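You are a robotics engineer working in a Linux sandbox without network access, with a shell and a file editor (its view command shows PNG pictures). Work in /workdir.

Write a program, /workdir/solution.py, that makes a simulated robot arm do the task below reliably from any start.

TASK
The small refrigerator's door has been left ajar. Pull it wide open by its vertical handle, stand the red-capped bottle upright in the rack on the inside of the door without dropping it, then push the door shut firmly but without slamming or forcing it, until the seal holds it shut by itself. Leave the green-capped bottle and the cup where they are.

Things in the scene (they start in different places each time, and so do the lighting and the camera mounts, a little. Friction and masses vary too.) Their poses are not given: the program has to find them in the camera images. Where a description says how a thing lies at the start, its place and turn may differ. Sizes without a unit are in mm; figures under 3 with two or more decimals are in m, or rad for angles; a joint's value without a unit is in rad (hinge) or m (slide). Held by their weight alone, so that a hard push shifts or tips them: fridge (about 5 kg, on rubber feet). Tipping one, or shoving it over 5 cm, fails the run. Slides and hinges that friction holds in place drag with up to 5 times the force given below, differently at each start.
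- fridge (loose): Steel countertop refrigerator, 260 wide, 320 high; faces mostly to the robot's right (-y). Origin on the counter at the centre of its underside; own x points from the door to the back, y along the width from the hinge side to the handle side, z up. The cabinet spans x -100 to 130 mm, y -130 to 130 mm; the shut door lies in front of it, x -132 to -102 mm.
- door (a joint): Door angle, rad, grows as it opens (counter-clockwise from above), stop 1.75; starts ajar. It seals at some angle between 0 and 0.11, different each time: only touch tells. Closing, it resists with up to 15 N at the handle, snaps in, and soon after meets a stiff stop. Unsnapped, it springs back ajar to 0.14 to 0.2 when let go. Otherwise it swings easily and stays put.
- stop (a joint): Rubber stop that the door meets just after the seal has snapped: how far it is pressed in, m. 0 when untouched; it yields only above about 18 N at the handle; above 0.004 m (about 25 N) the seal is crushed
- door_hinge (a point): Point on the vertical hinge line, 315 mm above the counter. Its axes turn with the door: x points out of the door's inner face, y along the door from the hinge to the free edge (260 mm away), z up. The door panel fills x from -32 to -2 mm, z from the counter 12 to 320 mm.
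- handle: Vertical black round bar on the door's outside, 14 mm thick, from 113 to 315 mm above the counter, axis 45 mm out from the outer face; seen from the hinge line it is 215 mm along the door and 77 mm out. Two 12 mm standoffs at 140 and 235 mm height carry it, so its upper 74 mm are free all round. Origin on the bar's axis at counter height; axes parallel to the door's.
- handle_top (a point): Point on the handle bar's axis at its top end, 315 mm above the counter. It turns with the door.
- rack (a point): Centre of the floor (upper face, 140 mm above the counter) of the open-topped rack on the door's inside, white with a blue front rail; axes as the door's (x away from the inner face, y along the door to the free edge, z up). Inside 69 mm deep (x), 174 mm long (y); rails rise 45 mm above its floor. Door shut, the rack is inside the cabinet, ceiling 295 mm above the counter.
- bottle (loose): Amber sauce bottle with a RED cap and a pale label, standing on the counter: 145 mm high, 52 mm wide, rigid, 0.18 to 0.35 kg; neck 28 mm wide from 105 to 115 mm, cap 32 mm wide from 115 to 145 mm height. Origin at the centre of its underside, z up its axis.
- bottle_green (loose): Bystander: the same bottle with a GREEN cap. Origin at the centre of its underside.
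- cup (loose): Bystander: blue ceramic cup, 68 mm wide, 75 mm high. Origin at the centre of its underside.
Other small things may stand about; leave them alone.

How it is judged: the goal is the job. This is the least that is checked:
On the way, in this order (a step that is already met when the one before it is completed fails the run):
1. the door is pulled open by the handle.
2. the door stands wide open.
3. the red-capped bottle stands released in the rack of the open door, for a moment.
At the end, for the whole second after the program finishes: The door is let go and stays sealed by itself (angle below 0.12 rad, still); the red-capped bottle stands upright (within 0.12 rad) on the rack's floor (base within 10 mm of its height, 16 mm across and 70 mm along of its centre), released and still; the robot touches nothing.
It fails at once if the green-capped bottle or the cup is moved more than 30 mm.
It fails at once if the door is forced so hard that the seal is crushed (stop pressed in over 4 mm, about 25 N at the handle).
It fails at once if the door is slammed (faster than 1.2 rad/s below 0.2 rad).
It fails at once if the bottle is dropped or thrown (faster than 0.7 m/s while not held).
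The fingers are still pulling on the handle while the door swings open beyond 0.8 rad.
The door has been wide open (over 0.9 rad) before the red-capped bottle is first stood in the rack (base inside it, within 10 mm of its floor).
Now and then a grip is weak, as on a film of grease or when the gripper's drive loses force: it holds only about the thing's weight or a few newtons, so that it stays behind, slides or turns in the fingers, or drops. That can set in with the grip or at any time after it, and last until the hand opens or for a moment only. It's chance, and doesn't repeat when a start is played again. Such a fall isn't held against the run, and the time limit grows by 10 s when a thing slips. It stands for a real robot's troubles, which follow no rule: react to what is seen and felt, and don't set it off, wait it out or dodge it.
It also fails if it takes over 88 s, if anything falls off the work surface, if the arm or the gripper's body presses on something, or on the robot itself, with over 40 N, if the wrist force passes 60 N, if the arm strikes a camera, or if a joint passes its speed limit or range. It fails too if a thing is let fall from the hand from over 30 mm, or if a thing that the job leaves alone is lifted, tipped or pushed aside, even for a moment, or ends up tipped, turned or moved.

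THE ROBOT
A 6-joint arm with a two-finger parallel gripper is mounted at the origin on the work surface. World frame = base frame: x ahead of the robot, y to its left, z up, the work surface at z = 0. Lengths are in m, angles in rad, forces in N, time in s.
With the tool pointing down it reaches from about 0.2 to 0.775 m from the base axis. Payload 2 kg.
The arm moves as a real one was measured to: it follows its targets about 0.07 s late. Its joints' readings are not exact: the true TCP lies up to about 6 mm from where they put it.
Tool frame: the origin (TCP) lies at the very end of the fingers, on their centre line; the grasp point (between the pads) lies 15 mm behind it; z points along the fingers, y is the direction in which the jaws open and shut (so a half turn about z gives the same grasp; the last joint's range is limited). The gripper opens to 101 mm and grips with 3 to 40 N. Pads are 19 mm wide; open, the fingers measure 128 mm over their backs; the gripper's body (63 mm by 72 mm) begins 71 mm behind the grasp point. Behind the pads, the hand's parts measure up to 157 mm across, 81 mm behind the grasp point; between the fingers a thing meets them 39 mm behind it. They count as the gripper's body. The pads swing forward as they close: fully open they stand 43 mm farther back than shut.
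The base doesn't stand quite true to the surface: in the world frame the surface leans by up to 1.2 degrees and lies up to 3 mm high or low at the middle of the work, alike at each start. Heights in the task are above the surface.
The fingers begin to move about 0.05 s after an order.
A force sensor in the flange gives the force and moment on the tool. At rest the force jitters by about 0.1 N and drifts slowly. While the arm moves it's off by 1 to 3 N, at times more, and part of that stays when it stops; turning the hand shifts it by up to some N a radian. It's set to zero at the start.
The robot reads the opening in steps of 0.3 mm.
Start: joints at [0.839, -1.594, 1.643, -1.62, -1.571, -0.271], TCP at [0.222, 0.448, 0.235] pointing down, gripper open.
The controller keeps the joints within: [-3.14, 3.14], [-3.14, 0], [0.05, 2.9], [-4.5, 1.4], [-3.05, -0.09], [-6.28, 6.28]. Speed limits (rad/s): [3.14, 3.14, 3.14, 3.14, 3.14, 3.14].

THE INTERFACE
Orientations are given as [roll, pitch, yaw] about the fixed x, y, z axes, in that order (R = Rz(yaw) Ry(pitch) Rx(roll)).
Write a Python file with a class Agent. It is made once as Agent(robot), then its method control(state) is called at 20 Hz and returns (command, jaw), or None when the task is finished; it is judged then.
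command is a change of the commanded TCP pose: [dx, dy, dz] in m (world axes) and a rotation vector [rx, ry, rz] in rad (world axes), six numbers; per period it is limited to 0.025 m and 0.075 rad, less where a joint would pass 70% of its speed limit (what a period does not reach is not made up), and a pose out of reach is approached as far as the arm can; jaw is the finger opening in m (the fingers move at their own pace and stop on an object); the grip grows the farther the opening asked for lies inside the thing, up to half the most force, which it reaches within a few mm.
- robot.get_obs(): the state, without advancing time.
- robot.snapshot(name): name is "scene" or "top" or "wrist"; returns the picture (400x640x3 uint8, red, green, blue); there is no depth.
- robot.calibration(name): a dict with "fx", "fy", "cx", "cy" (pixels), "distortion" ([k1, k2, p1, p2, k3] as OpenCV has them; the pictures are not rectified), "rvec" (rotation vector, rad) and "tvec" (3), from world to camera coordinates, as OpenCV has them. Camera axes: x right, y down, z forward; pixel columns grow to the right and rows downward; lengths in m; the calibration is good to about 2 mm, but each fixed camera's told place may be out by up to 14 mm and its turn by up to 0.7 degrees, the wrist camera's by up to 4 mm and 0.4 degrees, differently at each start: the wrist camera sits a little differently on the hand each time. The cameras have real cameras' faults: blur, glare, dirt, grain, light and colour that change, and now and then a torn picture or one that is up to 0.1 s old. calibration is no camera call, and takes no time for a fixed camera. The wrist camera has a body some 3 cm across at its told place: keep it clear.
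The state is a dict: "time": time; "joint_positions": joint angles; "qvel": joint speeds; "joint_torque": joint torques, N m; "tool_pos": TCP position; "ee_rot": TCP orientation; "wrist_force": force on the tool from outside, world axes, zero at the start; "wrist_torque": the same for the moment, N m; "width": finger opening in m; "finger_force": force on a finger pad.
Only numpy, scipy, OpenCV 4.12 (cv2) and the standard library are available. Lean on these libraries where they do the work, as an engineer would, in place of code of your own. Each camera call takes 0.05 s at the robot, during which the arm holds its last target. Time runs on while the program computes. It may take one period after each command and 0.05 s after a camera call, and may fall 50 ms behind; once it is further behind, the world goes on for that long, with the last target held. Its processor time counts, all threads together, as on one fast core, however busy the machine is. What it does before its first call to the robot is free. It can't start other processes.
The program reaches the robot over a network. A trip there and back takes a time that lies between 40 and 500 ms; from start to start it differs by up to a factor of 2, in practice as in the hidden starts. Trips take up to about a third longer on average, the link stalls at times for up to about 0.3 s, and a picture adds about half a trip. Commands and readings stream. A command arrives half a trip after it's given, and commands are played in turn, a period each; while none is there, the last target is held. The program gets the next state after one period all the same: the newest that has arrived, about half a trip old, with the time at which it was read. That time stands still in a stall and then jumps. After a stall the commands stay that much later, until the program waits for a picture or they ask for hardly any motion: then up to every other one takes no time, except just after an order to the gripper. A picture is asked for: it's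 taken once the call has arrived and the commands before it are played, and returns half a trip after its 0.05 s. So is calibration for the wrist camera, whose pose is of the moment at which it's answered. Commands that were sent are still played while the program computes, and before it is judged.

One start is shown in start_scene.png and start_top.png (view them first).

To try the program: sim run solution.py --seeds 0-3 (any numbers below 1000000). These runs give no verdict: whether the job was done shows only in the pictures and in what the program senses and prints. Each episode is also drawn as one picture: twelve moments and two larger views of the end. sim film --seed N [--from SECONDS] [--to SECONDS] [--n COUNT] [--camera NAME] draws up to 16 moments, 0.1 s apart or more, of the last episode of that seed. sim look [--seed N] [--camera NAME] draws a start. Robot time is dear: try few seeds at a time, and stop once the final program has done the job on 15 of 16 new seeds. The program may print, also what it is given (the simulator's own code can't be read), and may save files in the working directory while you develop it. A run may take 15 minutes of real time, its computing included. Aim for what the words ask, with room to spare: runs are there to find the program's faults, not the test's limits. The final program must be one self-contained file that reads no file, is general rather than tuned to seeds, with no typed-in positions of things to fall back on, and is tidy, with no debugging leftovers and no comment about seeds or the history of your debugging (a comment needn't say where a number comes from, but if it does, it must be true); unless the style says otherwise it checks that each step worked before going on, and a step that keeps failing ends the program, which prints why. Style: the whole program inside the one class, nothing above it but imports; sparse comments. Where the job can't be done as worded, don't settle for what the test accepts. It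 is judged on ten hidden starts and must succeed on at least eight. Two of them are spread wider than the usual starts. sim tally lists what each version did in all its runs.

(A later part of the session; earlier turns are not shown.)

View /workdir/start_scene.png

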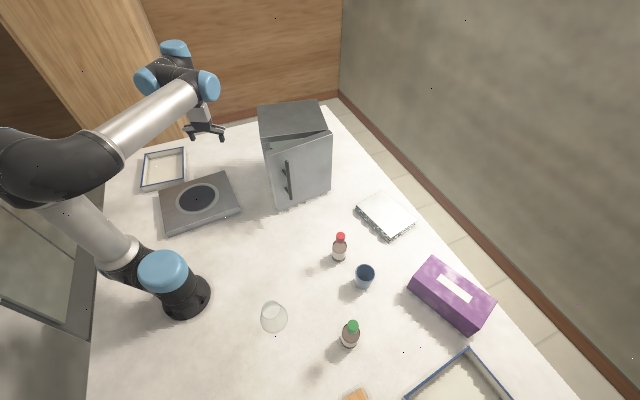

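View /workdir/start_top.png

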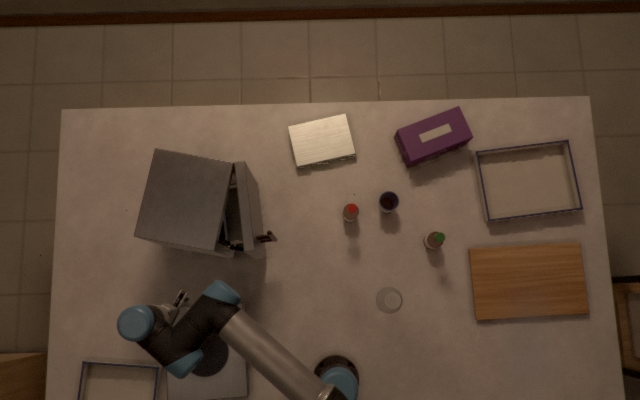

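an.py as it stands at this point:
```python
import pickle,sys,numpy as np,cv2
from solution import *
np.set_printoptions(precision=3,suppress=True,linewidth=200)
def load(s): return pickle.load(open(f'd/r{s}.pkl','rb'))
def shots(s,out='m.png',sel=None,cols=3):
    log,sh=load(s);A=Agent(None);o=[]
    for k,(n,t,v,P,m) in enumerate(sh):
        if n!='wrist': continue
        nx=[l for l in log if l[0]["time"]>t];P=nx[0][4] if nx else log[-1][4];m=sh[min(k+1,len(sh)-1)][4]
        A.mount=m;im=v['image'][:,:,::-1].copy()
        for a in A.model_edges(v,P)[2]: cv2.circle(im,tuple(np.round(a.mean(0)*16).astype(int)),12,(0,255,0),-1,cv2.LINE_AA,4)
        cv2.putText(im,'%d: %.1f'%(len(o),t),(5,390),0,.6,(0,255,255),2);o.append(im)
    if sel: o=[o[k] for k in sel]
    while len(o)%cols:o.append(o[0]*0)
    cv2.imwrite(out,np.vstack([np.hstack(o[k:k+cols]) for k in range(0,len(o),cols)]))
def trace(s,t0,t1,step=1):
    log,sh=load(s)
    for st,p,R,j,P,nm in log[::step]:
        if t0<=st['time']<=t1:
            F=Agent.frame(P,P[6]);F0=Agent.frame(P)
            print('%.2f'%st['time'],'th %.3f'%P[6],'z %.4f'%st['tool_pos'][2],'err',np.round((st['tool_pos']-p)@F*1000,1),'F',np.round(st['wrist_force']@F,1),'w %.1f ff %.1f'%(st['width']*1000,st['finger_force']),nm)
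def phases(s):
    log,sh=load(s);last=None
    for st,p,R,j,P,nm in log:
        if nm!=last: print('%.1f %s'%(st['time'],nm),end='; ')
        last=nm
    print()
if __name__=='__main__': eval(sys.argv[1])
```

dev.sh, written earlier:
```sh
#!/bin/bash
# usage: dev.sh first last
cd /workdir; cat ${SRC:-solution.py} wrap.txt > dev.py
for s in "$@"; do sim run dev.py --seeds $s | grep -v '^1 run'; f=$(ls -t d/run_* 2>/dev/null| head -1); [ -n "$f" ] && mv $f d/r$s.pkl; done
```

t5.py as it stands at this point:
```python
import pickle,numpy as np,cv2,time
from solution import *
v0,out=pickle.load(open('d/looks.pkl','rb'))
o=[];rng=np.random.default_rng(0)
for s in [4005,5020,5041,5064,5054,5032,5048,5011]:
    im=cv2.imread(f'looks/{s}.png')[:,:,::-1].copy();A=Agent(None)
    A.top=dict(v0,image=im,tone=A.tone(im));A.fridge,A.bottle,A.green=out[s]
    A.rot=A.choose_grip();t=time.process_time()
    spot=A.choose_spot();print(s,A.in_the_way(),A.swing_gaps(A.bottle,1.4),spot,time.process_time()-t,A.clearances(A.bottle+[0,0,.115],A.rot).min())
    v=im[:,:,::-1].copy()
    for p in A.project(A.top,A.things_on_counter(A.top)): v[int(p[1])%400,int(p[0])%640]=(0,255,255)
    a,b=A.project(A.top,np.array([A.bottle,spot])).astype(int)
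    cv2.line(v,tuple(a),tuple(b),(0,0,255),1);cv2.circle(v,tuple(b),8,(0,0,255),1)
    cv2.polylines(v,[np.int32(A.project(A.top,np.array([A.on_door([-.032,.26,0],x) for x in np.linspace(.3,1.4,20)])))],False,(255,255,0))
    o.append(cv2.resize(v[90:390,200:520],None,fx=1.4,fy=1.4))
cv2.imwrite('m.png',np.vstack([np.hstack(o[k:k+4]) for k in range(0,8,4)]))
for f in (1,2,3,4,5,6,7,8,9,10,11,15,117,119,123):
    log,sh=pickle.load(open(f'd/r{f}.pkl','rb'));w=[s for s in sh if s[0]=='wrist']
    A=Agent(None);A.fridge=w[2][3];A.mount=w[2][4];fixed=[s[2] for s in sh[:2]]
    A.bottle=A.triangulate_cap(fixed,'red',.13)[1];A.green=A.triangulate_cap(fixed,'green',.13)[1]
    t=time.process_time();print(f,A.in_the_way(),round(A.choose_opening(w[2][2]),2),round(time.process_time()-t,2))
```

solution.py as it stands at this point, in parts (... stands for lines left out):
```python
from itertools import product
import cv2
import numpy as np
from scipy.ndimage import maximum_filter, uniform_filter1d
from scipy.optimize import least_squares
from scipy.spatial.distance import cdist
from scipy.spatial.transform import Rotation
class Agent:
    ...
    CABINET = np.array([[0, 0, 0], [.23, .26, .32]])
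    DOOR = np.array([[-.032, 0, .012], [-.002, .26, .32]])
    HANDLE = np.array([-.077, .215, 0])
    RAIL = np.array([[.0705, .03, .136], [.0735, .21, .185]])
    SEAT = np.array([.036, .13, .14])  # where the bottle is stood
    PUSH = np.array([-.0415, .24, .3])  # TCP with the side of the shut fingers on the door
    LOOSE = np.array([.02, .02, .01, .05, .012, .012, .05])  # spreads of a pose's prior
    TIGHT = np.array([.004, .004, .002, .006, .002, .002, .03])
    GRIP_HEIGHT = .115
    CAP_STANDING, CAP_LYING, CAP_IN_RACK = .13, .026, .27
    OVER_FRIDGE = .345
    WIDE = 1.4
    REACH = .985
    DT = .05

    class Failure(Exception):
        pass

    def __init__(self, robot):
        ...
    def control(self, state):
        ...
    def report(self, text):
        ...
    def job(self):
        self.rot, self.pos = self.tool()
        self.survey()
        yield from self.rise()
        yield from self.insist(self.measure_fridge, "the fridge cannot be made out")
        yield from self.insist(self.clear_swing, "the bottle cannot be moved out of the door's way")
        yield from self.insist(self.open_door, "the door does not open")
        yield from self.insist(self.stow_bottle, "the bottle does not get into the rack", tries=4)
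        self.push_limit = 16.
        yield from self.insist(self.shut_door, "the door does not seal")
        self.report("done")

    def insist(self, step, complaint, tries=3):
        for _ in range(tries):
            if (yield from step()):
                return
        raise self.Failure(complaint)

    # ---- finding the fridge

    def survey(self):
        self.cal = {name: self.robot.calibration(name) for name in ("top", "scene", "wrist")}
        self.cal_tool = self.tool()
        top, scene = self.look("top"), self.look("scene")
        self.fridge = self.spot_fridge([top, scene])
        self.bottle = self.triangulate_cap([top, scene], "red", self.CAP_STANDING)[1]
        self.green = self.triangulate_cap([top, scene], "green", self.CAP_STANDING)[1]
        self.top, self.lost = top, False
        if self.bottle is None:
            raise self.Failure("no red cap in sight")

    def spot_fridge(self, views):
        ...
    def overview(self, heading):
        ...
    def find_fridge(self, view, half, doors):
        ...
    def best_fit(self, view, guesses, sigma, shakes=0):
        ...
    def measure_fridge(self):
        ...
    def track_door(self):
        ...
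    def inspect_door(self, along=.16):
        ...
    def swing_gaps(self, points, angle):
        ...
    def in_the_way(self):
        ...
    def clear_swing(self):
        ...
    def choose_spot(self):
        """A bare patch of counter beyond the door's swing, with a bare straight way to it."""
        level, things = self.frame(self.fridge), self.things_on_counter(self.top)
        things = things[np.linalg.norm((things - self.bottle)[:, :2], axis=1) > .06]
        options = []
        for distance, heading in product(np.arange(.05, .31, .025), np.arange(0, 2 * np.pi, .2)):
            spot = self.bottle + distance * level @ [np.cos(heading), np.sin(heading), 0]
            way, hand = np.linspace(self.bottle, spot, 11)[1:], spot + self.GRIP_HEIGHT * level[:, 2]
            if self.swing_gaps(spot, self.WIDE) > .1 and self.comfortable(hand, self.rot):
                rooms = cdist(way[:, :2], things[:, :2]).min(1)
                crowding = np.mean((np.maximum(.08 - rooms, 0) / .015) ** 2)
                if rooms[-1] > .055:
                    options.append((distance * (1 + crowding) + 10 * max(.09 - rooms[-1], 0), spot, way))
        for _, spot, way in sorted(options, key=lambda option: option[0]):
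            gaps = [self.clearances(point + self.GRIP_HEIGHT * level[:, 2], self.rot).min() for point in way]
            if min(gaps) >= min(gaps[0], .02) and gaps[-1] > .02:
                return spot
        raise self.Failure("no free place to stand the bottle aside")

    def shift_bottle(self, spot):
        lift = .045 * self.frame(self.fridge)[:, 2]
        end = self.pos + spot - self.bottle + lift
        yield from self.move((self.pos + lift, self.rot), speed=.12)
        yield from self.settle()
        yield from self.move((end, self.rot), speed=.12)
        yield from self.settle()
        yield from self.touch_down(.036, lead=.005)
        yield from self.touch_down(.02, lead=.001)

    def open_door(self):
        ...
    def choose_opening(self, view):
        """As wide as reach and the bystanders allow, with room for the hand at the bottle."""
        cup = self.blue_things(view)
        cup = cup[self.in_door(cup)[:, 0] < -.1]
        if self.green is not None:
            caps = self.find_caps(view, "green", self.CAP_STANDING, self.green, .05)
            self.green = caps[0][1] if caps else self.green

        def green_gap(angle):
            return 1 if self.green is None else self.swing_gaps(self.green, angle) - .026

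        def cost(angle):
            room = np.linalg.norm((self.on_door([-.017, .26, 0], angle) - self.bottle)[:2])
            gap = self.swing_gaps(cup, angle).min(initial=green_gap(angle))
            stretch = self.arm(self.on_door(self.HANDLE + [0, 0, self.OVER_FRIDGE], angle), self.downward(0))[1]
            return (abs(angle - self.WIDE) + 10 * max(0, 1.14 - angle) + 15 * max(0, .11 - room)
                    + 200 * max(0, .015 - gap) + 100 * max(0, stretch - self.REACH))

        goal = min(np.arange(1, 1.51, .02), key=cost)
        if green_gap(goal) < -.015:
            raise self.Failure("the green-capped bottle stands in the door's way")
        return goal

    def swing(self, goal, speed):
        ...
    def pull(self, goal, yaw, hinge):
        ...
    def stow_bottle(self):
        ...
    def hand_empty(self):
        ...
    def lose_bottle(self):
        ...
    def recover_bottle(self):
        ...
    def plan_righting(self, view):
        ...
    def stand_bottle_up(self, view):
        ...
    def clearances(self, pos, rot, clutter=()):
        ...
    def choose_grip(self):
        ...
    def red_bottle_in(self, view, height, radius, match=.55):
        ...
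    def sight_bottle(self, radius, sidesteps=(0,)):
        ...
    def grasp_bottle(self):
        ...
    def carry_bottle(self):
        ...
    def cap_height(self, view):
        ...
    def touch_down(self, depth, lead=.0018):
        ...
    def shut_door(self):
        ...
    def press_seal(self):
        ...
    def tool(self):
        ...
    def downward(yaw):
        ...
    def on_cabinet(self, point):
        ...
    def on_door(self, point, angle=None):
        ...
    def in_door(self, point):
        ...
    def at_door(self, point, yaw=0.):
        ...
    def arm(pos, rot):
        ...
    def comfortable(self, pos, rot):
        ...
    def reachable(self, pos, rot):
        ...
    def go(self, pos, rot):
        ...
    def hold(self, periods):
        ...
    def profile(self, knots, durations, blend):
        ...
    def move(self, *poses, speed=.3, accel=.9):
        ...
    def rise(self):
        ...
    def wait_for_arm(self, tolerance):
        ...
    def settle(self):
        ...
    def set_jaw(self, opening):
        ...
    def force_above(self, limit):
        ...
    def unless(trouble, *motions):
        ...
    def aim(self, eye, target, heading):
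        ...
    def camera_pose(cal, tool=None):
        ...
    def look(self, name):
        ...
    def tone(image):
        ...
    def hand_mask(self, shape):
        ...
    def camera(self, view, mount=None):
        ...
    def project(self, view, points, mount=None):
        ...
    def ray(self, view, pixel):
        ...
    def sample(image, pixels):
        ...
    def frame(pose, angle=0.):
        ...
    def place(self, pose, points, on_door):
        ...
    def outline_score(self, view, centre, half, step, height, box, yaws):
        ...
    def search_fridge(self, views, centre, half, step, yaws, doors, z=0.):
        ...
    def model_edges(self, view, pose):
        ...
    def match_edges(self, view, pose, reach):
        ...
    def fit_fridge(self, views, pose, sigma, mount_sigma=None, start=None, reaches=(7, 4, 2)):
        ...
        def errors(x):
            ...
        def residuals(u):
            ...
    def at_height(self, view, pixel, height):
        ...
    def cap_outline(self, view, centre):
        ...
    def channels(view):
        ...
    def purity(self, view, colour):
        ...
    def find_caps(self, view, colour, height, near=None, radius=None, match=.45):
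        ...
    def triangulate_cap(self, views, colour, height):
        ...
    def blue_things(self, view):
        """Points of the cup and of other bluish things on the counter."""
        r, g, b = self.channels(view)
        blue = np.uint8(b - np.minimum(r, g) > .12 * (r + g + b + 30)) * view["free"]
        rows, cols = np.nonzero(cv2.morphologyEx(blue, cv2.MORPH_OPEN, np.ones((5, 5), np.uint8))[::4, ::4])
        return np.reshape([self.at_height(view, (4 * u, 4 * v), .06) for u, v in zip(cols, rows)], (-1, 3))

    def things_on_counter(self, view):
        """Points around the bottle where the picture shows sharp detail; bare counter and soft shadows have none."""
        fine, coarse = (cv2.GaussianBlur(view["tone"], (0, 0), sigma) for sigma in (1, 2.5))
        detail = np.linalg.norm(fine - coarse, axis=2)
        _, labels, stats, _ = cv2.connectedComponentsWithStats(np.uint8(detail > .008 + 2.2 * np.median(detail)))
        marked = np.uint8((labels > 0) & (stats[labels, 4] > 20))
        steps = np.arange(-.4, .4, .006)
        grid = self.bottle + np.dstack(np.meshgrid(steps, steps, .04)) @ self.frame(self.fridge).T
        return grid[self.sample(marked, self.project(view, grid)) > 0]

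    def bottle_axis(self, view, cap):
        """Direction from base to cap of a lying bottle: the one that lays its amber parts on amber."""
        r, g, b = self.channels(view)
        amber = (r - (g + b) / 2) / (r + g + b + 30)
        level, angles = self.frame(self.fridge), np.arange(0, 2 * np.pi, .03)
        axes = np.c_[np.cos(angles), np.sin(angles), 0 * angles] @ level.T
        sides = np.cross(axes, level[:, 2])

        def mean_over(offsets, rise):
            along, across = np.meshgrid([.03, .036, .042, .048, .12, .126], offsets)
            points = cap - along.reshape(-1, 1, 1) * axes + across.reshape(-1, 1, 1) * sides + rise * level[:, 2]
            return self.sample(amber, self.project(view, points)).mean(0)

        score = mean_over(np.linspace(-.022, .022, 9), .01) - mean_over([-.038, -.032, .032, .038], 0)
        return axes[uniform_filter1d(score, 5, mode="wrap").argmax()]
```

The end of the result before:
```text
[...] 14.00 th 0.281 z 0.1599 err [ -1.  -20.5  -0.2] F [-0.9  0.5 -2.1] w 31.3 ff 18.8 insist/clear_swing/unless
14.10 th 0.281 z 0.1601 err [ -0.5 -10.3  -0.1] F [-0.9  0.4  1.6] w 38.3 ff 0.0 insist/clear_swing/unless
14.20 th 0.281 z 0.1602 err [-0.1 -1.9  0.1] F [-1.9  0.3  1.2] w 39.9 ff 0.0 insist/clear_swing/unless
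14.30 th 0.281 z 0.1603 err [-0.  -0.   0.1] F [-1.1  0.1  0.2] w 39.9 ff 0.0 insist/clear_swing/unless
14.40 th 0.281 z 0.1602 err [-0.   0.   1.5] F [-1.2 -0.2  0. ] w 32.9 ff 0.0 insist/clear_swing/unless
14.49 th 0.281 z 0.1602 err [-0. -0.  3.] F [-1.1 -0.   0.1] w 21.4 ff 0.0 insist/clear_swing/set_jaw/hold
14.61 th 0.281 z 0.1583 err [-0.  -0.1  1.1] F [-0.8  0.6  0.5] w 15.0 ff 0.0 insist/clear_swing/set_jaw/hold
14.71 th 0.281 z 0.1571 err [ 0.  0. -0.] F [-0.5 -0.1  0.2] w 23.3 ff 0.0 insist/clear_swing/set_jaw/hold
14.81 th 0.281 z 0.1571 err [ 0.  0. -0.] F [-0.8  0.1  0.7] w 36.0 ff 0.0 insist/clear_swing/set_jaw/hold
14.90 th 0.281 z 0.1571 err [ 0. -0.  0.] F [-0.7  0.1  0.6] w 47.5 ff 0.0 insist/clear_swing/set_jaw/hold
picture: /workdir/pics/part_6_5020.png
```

```bash
cd /workdir && sed -i 's/yield from self.move((end, self.rot), speed=.12)/yield from self.move((end, self.rot), speed=.08)/' solution.py && cat > t6.py <<'E'
from an import *
log,sh=load(5054);w=[s for s in sh if s[0]=='wrist'];A=Agent(None);A.fridge=w[4][3];A.mount=w[4][4]
c=[A.at_height(w[4][2],p,0) for p in ((362,208),(437,151))];print(c)
log,sh=load(5020);w=[s for s in sh if s[0]=='wrist'];A.fridge=w[3][3];A.mount=w[3][4]
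print([A.at_height(w[3][2],p,0) for p in ((418,183),(440,8))])
pts=np.linspace(c[0],c[1],10)
v0,out=pickle.load(open('d/looks.pkl','rb'))
r=[]
for s,(f,_,_) in out.items():
    A.fridge=f;r.append((round(A.swing_gaps(pts,1.4).min(),3),round(A.swing_gaps(pts,1.5).min(),3),round(A.swing_gaps(pts,1.2).min(),3),s,f[:4]))
for x in sorted(r,key=lambda x:x[0])[:8]: print(x)
E
python3 t6.py
```

```text
[array([ 0.753, -0.089, -0.001]), array([ 0.704,  0.116, -0.002])]
[array([ 0.749, -0.098,  0.   ]), array([ 0.696,  0.118, -0.002])]
(np.float64(0.0), np.float64(-0.002), np.float64(0.0), 5014, array([0.715, 0.203, 0.   , 1.445]))
(np.float64(0.0), np.float64(-0.0), np.float64(0.027), 5016, array([0.707, 0.269, 0.   , 1.511]))
(np.float64(0.006), np.float64(0.003), np.float64(0.048), 5067, array([ 0.669,  0.309, -0.   ,  1.54 ]))
(np.float64(0.009), np.float64(0.0), np.float64(0.024), 5011, array([ 0.695,  0.207, -0.   ,  1.378]))
(np.float64(0.016), np.float64(0.009), np.float64(0.029), 5003, array([0.68 , 0.198, 0.   , 1.414]))
(np.float64(0.022), np.float64(0.002), np.float64(0.066), 5042, array([0.645, 0.306, 0.   , 1.562]))
(np.float64(0.023), np.float64(0.017), np.float64(0.033), 5041, array([0.672, 0.188, 0.   , 1.386]))
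(np.float64(0.024), np.float64(0.014), np.float64(0.039), 5048, array([0.667, 0.208, 0.   , 1.513]))
```

```bash
cd /workdir && python3 - <<'E'
s=open('solution.py').read()
def rep(a,b):
    global s
    assert s.count(a)==1,(a,s.count(a))
    s=s.replace(a,b)
a=s.index("    def things_on_counter(self, view):");b=s.index("    def bottle_axis(")
s=s[:a]+'''    def things_on_counter(self, view):
        """Points before the fridge that show sharp detail; bare counter and soft shadows have none."""
        fine, coarse = (cv2.GaussianBlur(view["tone"], (0, 0), sigma) for sigma in (1, 2.5))
        detail = np.linalg.norm(fine - coarse, axis=2)
        _, labels, stats, _ = cv2.connectedComponentsWithStats(np.uint8(detail > .008 + 2.2 * np.median(detail)))
        marked = np.uint8((labels > 0) & (stats[labels, 4] > 20))
        # Going by where this camera sees the fridge cancels most of its calibration error.
        seen, support = self.best_fit(view, [self.fridge], np.array([.02, .02, .001, .012, .001, .001, .01]), shakes=6)
        seen = seen if support > .6 else self.fridge
        grid = np.dstack(np.meshgrid(np.arange(-.7, .1, .006), np.arange(-.3, .6, .006), .02))
        grid = grid[self.sample(marked, self.project(view, self.place(seen, grid, False))) > 0]
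        things = self.place(self.fridge, grid, False)
        return things[np.linalg.norm((things - self.bottle)[:, :2], axis=1) > .06]

'''+s[b:]
rep('''        yield from self.insist(self.clear_swing,''','''        self.things = self.things_on_counter(self.top)
        yield from self.insist(self.clear_swing,''')
rep('''        level, things = self.frame(self.fridge), self.things_on_counter(self.top)
        things = things[np.linalg.norm((things - self.bottle)[:, :2], axis=1) > .06]
        options = []
''','''        level, options = self.frame(self.fridge), []
''')
rep("cdist(way[:, :2], things[:, :2])","cdist(way[:, :2], self.things[:, :2])")
rep('''        cup = self.blue_things(view)
        cup = cup[self.in_door(cup)[:, 0] < -.1]
''','''        reach = np.linalg.norm((self.things - self.fridge[:3])[:, :2], axis=1)
        things = self.things[(reach > .06) & (reach < .28) & (self.in_door(self.things)[:, 0] < -.05)]
''')
rep('''            gap = self.swing_gaps(cup, angle).min(initial=green_gap(angle))
''','''            struck = np.count_nonzero(self.swing_gaps(things, angle) < .005)
''')
rep('''+ 200 * max(0, .015 - gap) + 100''','''+ .1 * struck + 200 * max(0, .015 - green_gap(angle)) + 100''')
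open('solution.py','w').write(s)
E
cat > t7.py <<'E'
import pickle,numpy as np,cv2,time
from solution import *
v0,out=pickle.load(open('d/looks.pkl','rb'))
o=[]
def draw(A,g,s):
    v=A.top['image'][:,:,::-1].copy()
    for p in A.project(A.top,A.things): v[int(p[1])%400,int(p[0])%640]=(0,255,255)
    v=cv2.resize(v[100:300,220:440],None,fx=2,fy=2)
    for a,c in ((g,(0,0,255)),(1.4,(255,255,0))):
        cv2.polylines(v,[np.int32(2*(A.project(A.top,np.array([A.on_door([-.032,y,.02],a) for y in (0,.26)]))-[220,100]))],False,c)
    cv2.putText(v,'%d %.2f'%(s,g),(3,15),0,.5,(255,255,255),1);o.append(v)
for s in out:
    im=cv2.imread(f'looks/{s}.png')[:,:,::-1].copy();A=Agent(None)
    A.top=dict(v0,image=im,tone=A.tone(im));A.fridge,A.bottle,A.green=out[s]
    t=time.process_time();A.things=A.things_on_counter(A.top)
    if A.in_the_way(): A.rot=A.choose_grip();A.bottle=A.choose_spot()
    g=A.choose_opening(A.top);t=time.process_time()-t
    th=A.things;A.things=th[:0];g0=A.choose_opening(A.top);A.things=th
    if abs(g-g0)>.01: print(s,round(g0,2),round(g,2),round(t,2));draw(A,g,s)
while len(o)%4:o.append(o[0]*0)
cv2.imwrite('m.png',np.vstack([np.hstack(o[k:k+4]) for k in range(0,len(o),4)]))
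for f in (1,2,3,4,5,6,7,8,9,10,11,15,117,119,123,4005,5041,5064,5054,5020):
    log,sh=pickle.load(open(f'd/r{f}.pkl','rb'));w=[s for s in sh if s[0]=='wrist']
    for s in sh: s[2]['tone']=Agent.tone(s[2]['image'])
    A=Agent(None);A.fridge=w[2][3];A.mount=w[2][4];fixed=[s[2] for s in sh[:2]]
    A.bottle=A.triangulate_cap(fixed,'red',.13)[1];A.green=A.triangulate_cap(fixed,'green',.13)[1]
    seen,sup=A.best_fit(fixed[0],[A.fridge],np.array([.02,.02,.001,.012,.001,.001,.01]),shakes=6)
    t=time.process_time();A.things=A.things_on_counter(fixed[0])
    print(f,(seen-A.fridge)[[0,1,3]].round(3),round(sup,2),round(A.choose_opening(w[2][2]),2),round(time.process_time()-t,2))
E
python3 t7.py
```

View /workdir/m.png

```text
4005 1.4 1.14 0.45
5002 1.4 1.04 0.26
5003 1.4 1.38 0.14
5011 1.4 1.32 0.29
5014 1.4 1.18 0.31
5016 1.38 1.2 0.41
5018 1.4 1.32 0.19
5020 1.4 1.28 0.81
5027 1.4 1.0 0.13
5030 1.4 1.0 0.13
5035 1.4 1.0 0.2
5037 1.4 1.38 0.48
5042 1.4 1.38 0.44
5048 1.4 1.34 0.16
5049 1.4 1.38 0.21
5052 1.4 1.38 0.48
5056 1.4 1.14 0.26
5064 1.5 1.44 0.14
5066 1.4 1.34 0.43
5067 1.4 1.28 0.44
1 [-0.012  0.02  -0.008] 0.82 1.44 0.28
2 [ 0.016  0.005 -0.007] 0.79 1.14 0.27
3 [ 0.001 -0.008 -0.013] 0.94 1.4 0.14
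4 [-0.008  0.003 -0.02 ] 0.83 1.38 0.28
5 [ 0.    -0.003 -0.018] 0.95 1.3 0.13
6 [-0.003 -0.003 -0.005] 0.9 1.4 0.18
7 [-0.001 -0.001 -0.016] 0.98 1.4 0.19
8 [ 0.002 -0.007 -0.009] 0.95 1.4 0.18
9 [ 0.016  0.006 -0.014] 0.96 1.26 0.18
10 [ 0.002  0.007 -0.016] 0.93 1.4 0.2
11 [-0.019  0.001 -0.011] 0.84 1.4 0.26
15 [-0.     0.008 -0.009] 0.92 1.3 0.13
117 [-0.006  0.009 -0.014] 0.9 1.48 0.32
119 [-0.003  0.015 -0.009] 0.92 1.1 0.19
123 [ 0.01   0.014 -0.013] 0.96 1.32 0.13
4005 [ 0.008 -0.016 -0.012] 0.91 1.14 0.22
5041 [ 0.003  0.006 -0.007] 0.93 1.32 0.19
5064 [ 0.015  0.006 -0.012] 0.98 1.5 0.15
5054 [ 0.     0.001 -0.008] 0.81 1.5 0.31
5020 [ 0.007  0.02  -0.007] 0.82 1.44 0.3
```

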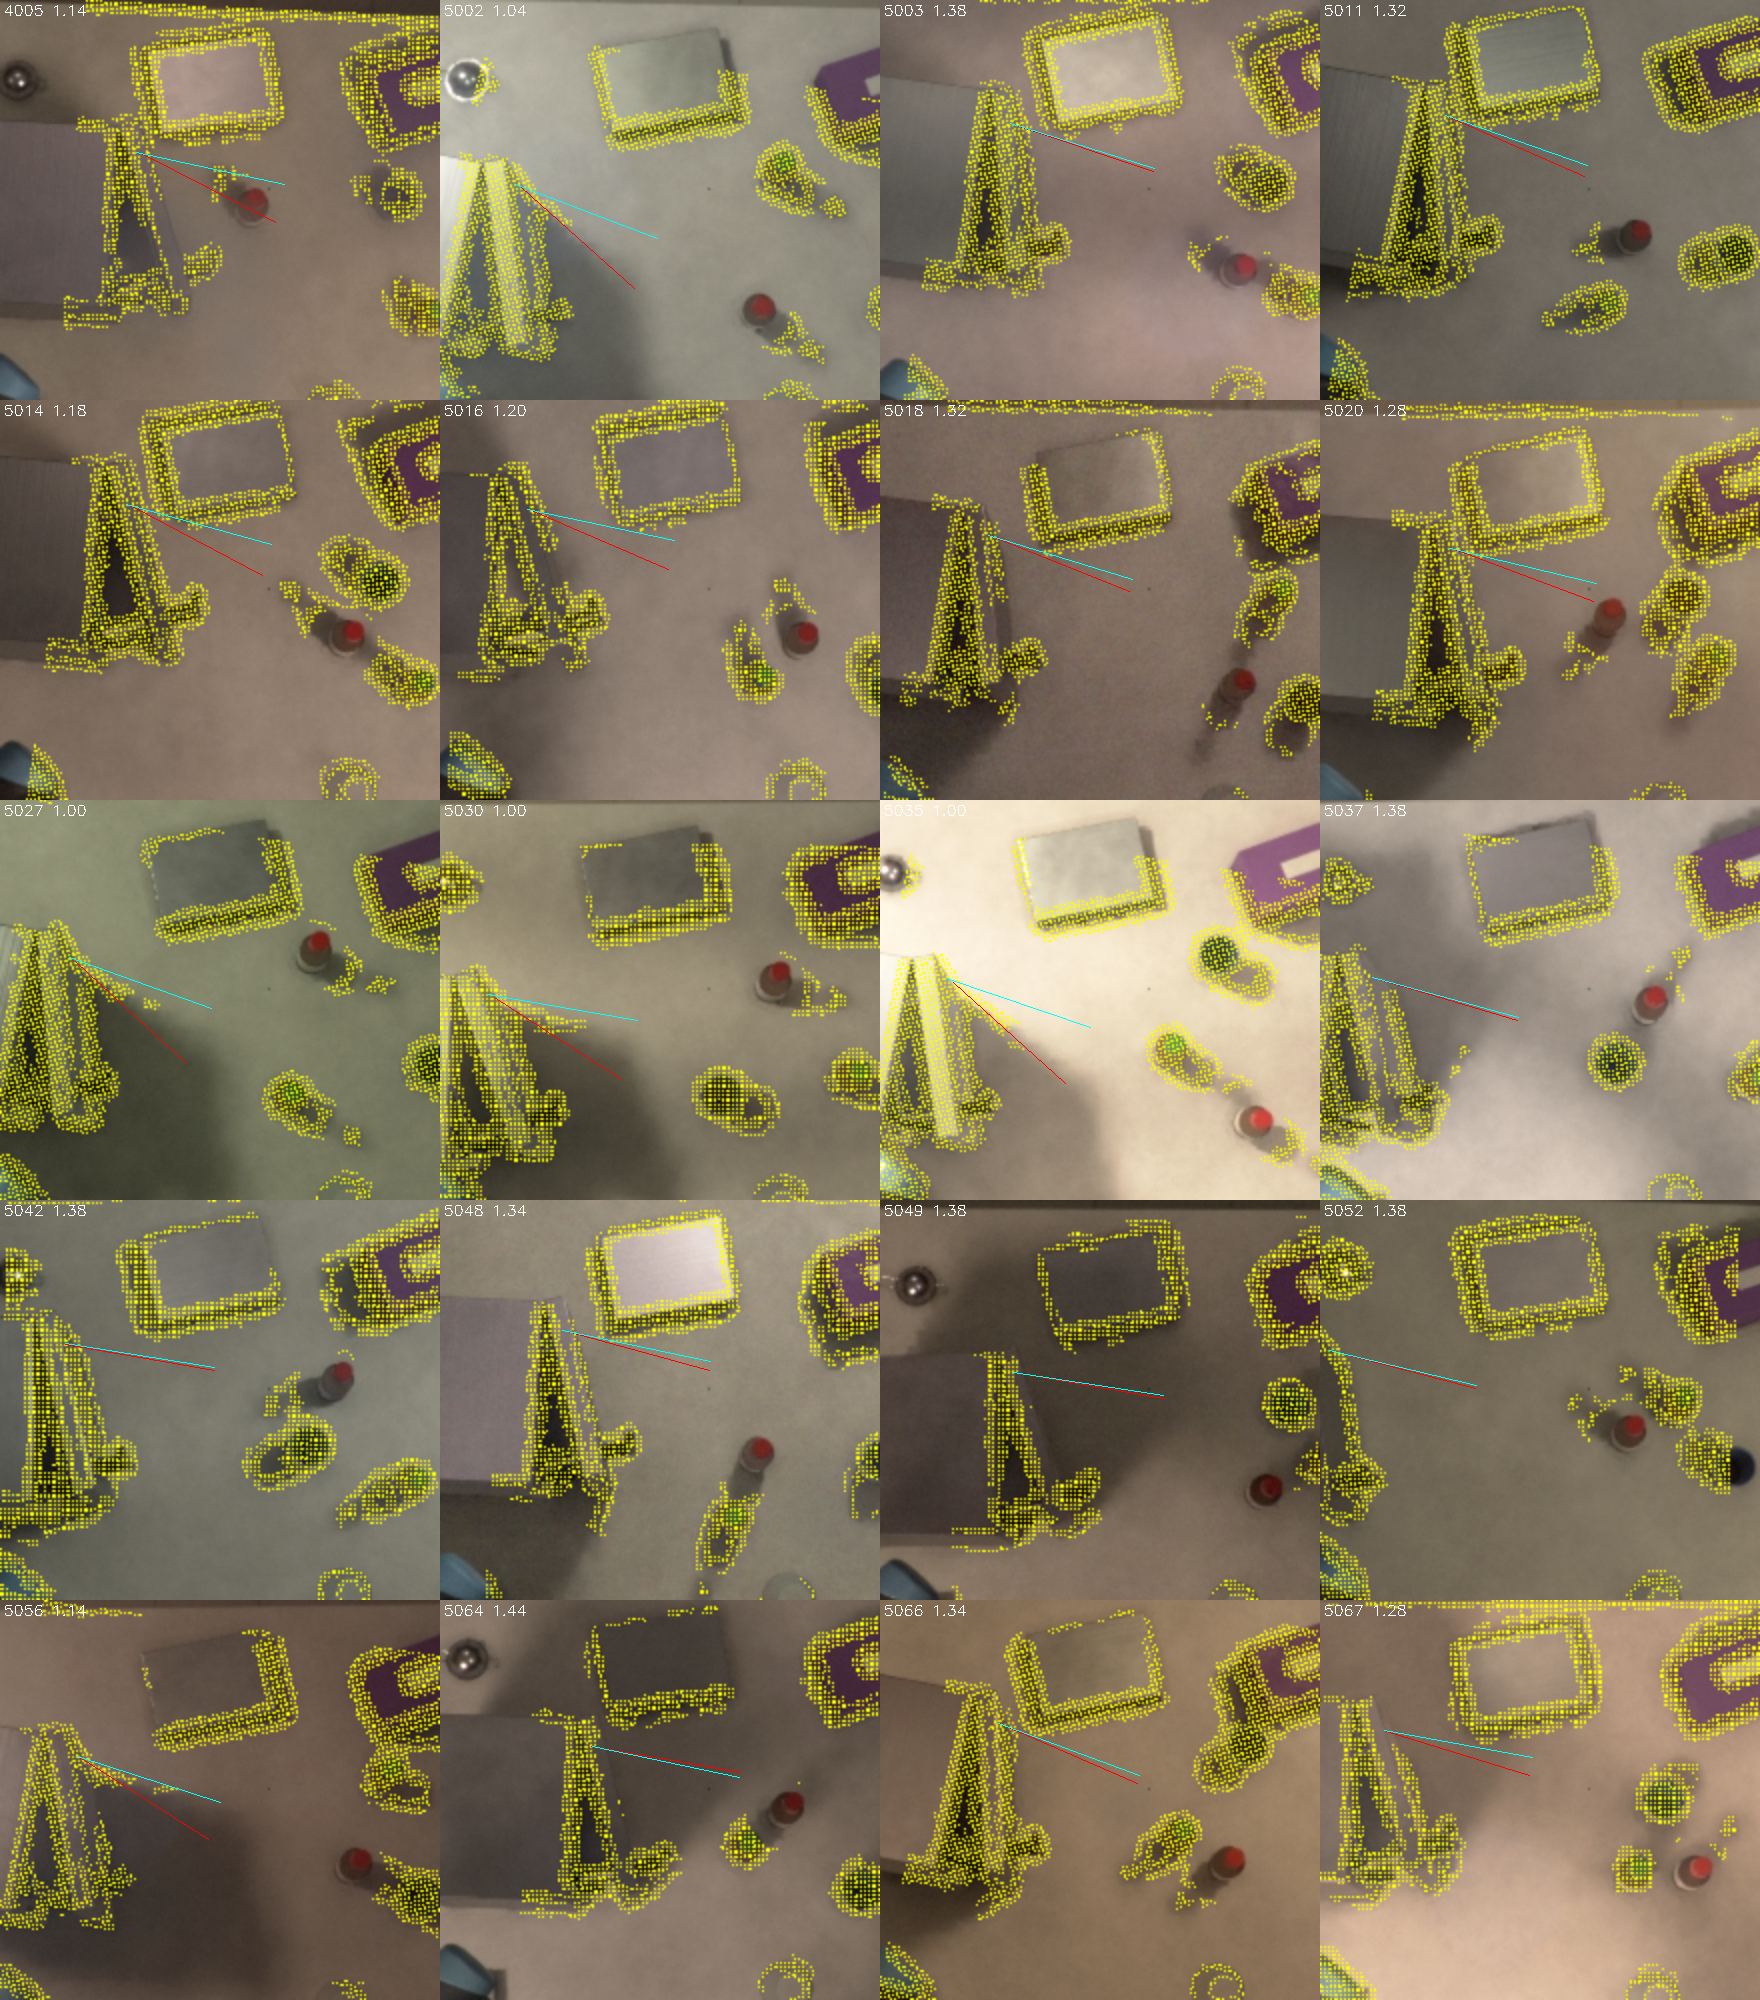

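```bash
cd /workdir && python3 - <<'E'
s=open('solution.py').read()
def rep(a,b):
    global s
    assert s.count(a)==1,(a,s.count(a))
    s=s.replace(a,b)
rep("    WIDE = 1.4\n","    WIDE, WIDE_ENOUGH = 1.4, 1.14\n")
rep('''            struck = np.count_nonzero(self.swing_gaps(things, angle) < .005)
''','''            struck = np.count_nonzero(self.swing_gaps(things, max(angle, self.WIDE_ENOUGH)) < .005)  # may be shadows
''')
rep("10 * max(0, 1.14 - angle)","10 * max(0, self.WIDE_ENOUGH - angle)")
rep('''"""As wide as reach and the bystanders allow,''','''"""As wide as reach and the things on the counter allow,''')
rep("        self.top, self.lost = top, False\n","        self.lost = False\n")
rep('''        self.survey()
''','''        top = self.look_around()
''')
rep("self.things_on_counter(self.top)","self.things_on_counter(top)")
rep("def survey(self):","def look_around(self):")
rep('''            raise self.Failure("no red cap in sight")
''','''            raise self.Failure("no red cap in sight")
        return top
''')
open('solution.py','w').write(s)
E
awk 'length>120' solution.py; sed -n 48,85p solution.py; sed -n 150,275p solution.py; ./dev.sh 5014 5020
```

```text
        print(f"{self.state['time']:5.1f} s  {text}")

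    def job(self):
        self.rot, self.pos = self.tool()
        top = self.look_around()
        yield from self.rise()
        yield from self.insist(self.measure_fridge, "the fridge cannot be made out")
        self.things = self.things_on_counter(top)
        yield from self.insist(self.clear_swing, "the bottle cannot be moved out of the door's way")
        yield from self.insist(self.open_door, "the door does not open")
        yield from self.insist(self.stow_bottle, "the bottle does not get into the rack", tries=4)
        self.push_limit = 16.
        yield from self.insist(self.shut_door, "the door does not seal")
        self.report("done")

    def insist(self, step, complaint, tries=3):
        for _ in range(tries):
            if (yield from step()):
                return
        raise self.Failure(complaint)

    # ---- finding the fridge

    def look_around(self):
        self.cal = {name: self.robot.calibration(name) for name in ("top", "scene", "wrist")}
        self.cal_tool = self.tool()
        top, scene = self.look("top"), self.look("scene")
        self.fridge = self.spot_fridge([top, scene])
        self.bottle = self.triangulate_cap([top, scene], "red", self.CAP_STANDING)[1]
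        self.green = self.triangulate_cap([top, scene], "green", self.CAP_STANDING)[1]
        self.lost = False
        if self.bottle is None:
            raise self.Failure("no red cap in sight")
        return top

    def spot_fridge(self, views):
        return self.search_fridge(views, (.6, .2), .3, .004, np.pi / 2 + np.arange(-.8, .81, .035), (.1, .8))

            if support < .4:
                raise self.Failure("lost sight of the door")
        return view

    # ---- opening

    def swing_gaps(self, points, angle):
        """Each point's least distance, seen from above, from the door and its handle as they swing to angle."""
        angles = np.linspace(self.fridge[6], angle, 30)
        local = np.array([(points - self.fridge[:3]) @ self.frame(self.fridge, a)[:, :2] for a in angles])
        panel = np.linalg.norm(local - np.clip(local, *self.DOOR[:, :2]), axis=-1)
        return np.minimum(panel, np.linalg.norm(local - self.HANDLE[:2], axis=-1) - .007).min(0)

    def in_the_way(self):
        return self.swing_gaps(self.bottle, self.WIDE) < .055

    def clear_swing(self):
        if not self.lost and self.in_the_way():
            self.report("moving the bottle out of the door's way")
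            if (yield from self.grasp_bottle()):
                if not (yield from self.unless(self.hand_empty, self.shift_bottle(self.choose_spot()))):
                    self.report("the bottle slipped out")
                self.bottle = self.on_cabinet((self.pos - self.fridge[:3]) @ self.frame(self.fridge) * [1, 1, 0])
                yield from self.set_jaw(.06)
            yield from self.rise()
            if not (yield from self.sight_bottle(.025, (0, .07))):
                self.lose_bottle()
        if self.lost:
            yield from self.recover_bottle()
        return not (self.lost or self.in_the_way())

    def choose_spot(self):
        """A bare patch of counter beyond the door's swing, with a bare straight way to it."""
        level, options = self.frame(self.fridge), []
        for distance, heading in product(np.arange(.05, .31, .025), np.arange(0, 2 * np.pi, .2)):
            spot = self.bottle + distance * level @ [np.cos(heading), np.sin(heading), 0]
            way, hand = np.linspace(self.bottle, spot, 11)[1:], spot + self.GRIP_HEIGHT * level[:, 2]
            if self.swing_gaps(spot, self.WIDE) > .1 and self.comfortable(hand, self.rot):
                rooms = cdist(way[:, :2], self.things[:, :2]).min(1)
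                crowding = np.mean((np.maximum(.08 - rooms, 0) / .015) ** 2)
                if rooms[-1] > .055:
                    options.append((distance * (1 + crowding) + 10 * max(.09 - rooms[-1], 0), spot, way))
        for _, spot, way in sorted(options, key=lambda option: option[0]):
            gaps = [self.clearances(point + self.GRIP_HEIGHT * level[:, 2], self.rot).min() for point in way]
            if min(gaps) >= min(gaps[0], .02) and gaps[-1] > .02:
                return spot
        raise self.Failure("no free place to stand the bottle aside")

    def shift_bottle(self, spot):
        lift = .045 * self.frame(self.fridge)[:, 2]
        end = self.pos + spot - self.bottle + lift
        yield from self.move((self.pos + lift, self.rot), speed=.12)
        yield from self.settle()
        yield from self.move((end, self.rot), speed=.08)
        yield from self.settle()
        yield from self.touch_down(.036, lead=.005)
        yield from self.touch_down(.02, lead=.001)

    def open_door(self):
        self.jaw = .044
        grip, yaw = self.HANDLE + [0, 0, .283], -np.pi / 2
        yield from self.move(self.at_door(grip + [0, .025, .06], yaw))
        yield from self.settle()
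        hinge = self.fridge[:2]
        goal = self.choose_opening(self.track_door()[0])
        yield from self.move(self.at_door(grip + [0, 0, .055], yaw))
        yield from self.settle()
        blocked = self.force_above(12)
        clear = yield from self.unless(blocked, self.move(self.at_door(grip, yaw), speed=.08), self.settle())
        if clear:
            yield from self.set_jaw(.0133)
            if self.state["finger_force"] > 1:
                strained = self.force_above(22)
                yield from self.unless(lambda: strained() or self.state["finger_force"] < .1,
                                       self.pull(goal, yaw, (hinge + self.fridge[:2]) / 2))
                yield from self.wait_for_arm(.004)
            yield from self.set_jaw(.044)
        yield from self.rise()
        yield from self.inspect_door()
        self.report(f"door at {self.fridge[6]:.2f} rad")
        return self.fridge[6] > min(goal - .06, 1.05)

    def choose_opening(self, view):
        """As wide as reach and the things on the counter allow, with room for the hand at the bottle."""
        reach = np.linalg.norm((self.things - self.fridge[:3])[:, :2], axis=1)
        things = self.things[(reach > .06) & (reach < .28) & (self.in_door(self.things)[:, 0] < -.05)]
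        if self.green is not None:
            caps = self.find_caps(view, "green", self.CAP_STANDING, self.green, .05)
            self.green = caps[0][1] if caps else self.green

        def green_gap(angle):
            return 1 if self.green is None else self.swing_gaps(self.green, angle) - .026

        def cost(angle):
            room = np.linalg.norm((self.on_door([-.017, .26, 0], angle) - self.bottle)[:2])
            struck = np.count_nonzero(self.swing_gaps(things, max(angle, self.WIDE_ENOUGH)) < .005)  # may be shadows
            stretch = self.arm(self.on_door(self.HANDLE + [0, 0, self.OVER_FRIDGE], angle), self.downward(0))[1]
            return (abs(angle - self.WIDE) + 10 * max(0, self.WIDE_ENOUGH - angle) + 15 * max(0, .11 - room)
                    + .1 * struck + 200 * max(0, .015 - green_gap(angle)) + 100 * max(0, stretch - self.REACH))

        goal = min(np.arange(1, 1.51, .02), key=cost)
        if green_gap(goal) < -.015:
            raise self.Failure("the green-capped bottle stands in the door's way")
        return goal

    def swing(self, goal, speed):
        """Advance the door angle of the fridge pose, one period at a time."""
        for angle in self.profile([self.fridge[6], goal], [abs(goal - self.fridge[6]) / speed], .8):
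            self.fridge[6] = angle[0]
            yield

    def pull(self, goal, yaw, hinge):
        """Follow the handle's arc about hinge, giving way to forces along the door."""
        self.fridge[:2] = hinge
        point = self.in_door(self.pos)
        rest = self.state["wrist_force"] @ self.rot[:, 0]
        give = 0.
        for _ in self.swing(goal, .4):
            load = rest - self.state["wrist_force"] @ self.tool()[0][:, 0]
            give = np.clip(give + .0004 * self.DT * (load - np.clip(load, -3, 3)), -.006, .006)
            yield from self.go(*self.at_door(point + [0, give, 0], yaw))

    # ---- the bottle

    def stow_bottle(self):
        placed = False
seed 5014: ran (44.69 s, 1.32 s of it while the program computed)
  peaks (forces smoothed over 0.04 s; joint_speed as a share of its limit): {'wrist_N': 10.39, 'joint_speed': 0.48}
  printed:
      5.3 s  hinge at [0.706 0.206], door at 0.36 rad, support 0.95
     15.1 s  door at 1.16 rad
     28.7 s  bottle in the rack, cap +1 mm across from the middle
     43.2 s  snap felt, door at 0.018 rad, support 1.00
     43.2 s  done
seed 5014 drawn, picture: /workdir/pics/film_68_5014.png
seed 5020: ran (60.39 s, 2.13 s of it while the program computed)
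  peaks (forces smoothed over 0.04 s; joint_speed as a share of its limit): {'wrist_N': 12.44, 'joint_speed': 0.54}
  printed:
      5.8 s  hinge at [0.662 0.173], door at 0.28 rad, support 0.97
      5.8 s  moving the bottle out of the door's way
     31.1 s  door at 1.40 rad
     43.9 s  bottle in the rack, cap +1 mm across from the middle
     58.9 s  snap felt, door at 0.015 rad, support 0.97
     58.9 s  done
seed 5020 drawn, picture: /workdir/pics/film_69_5020.png
```

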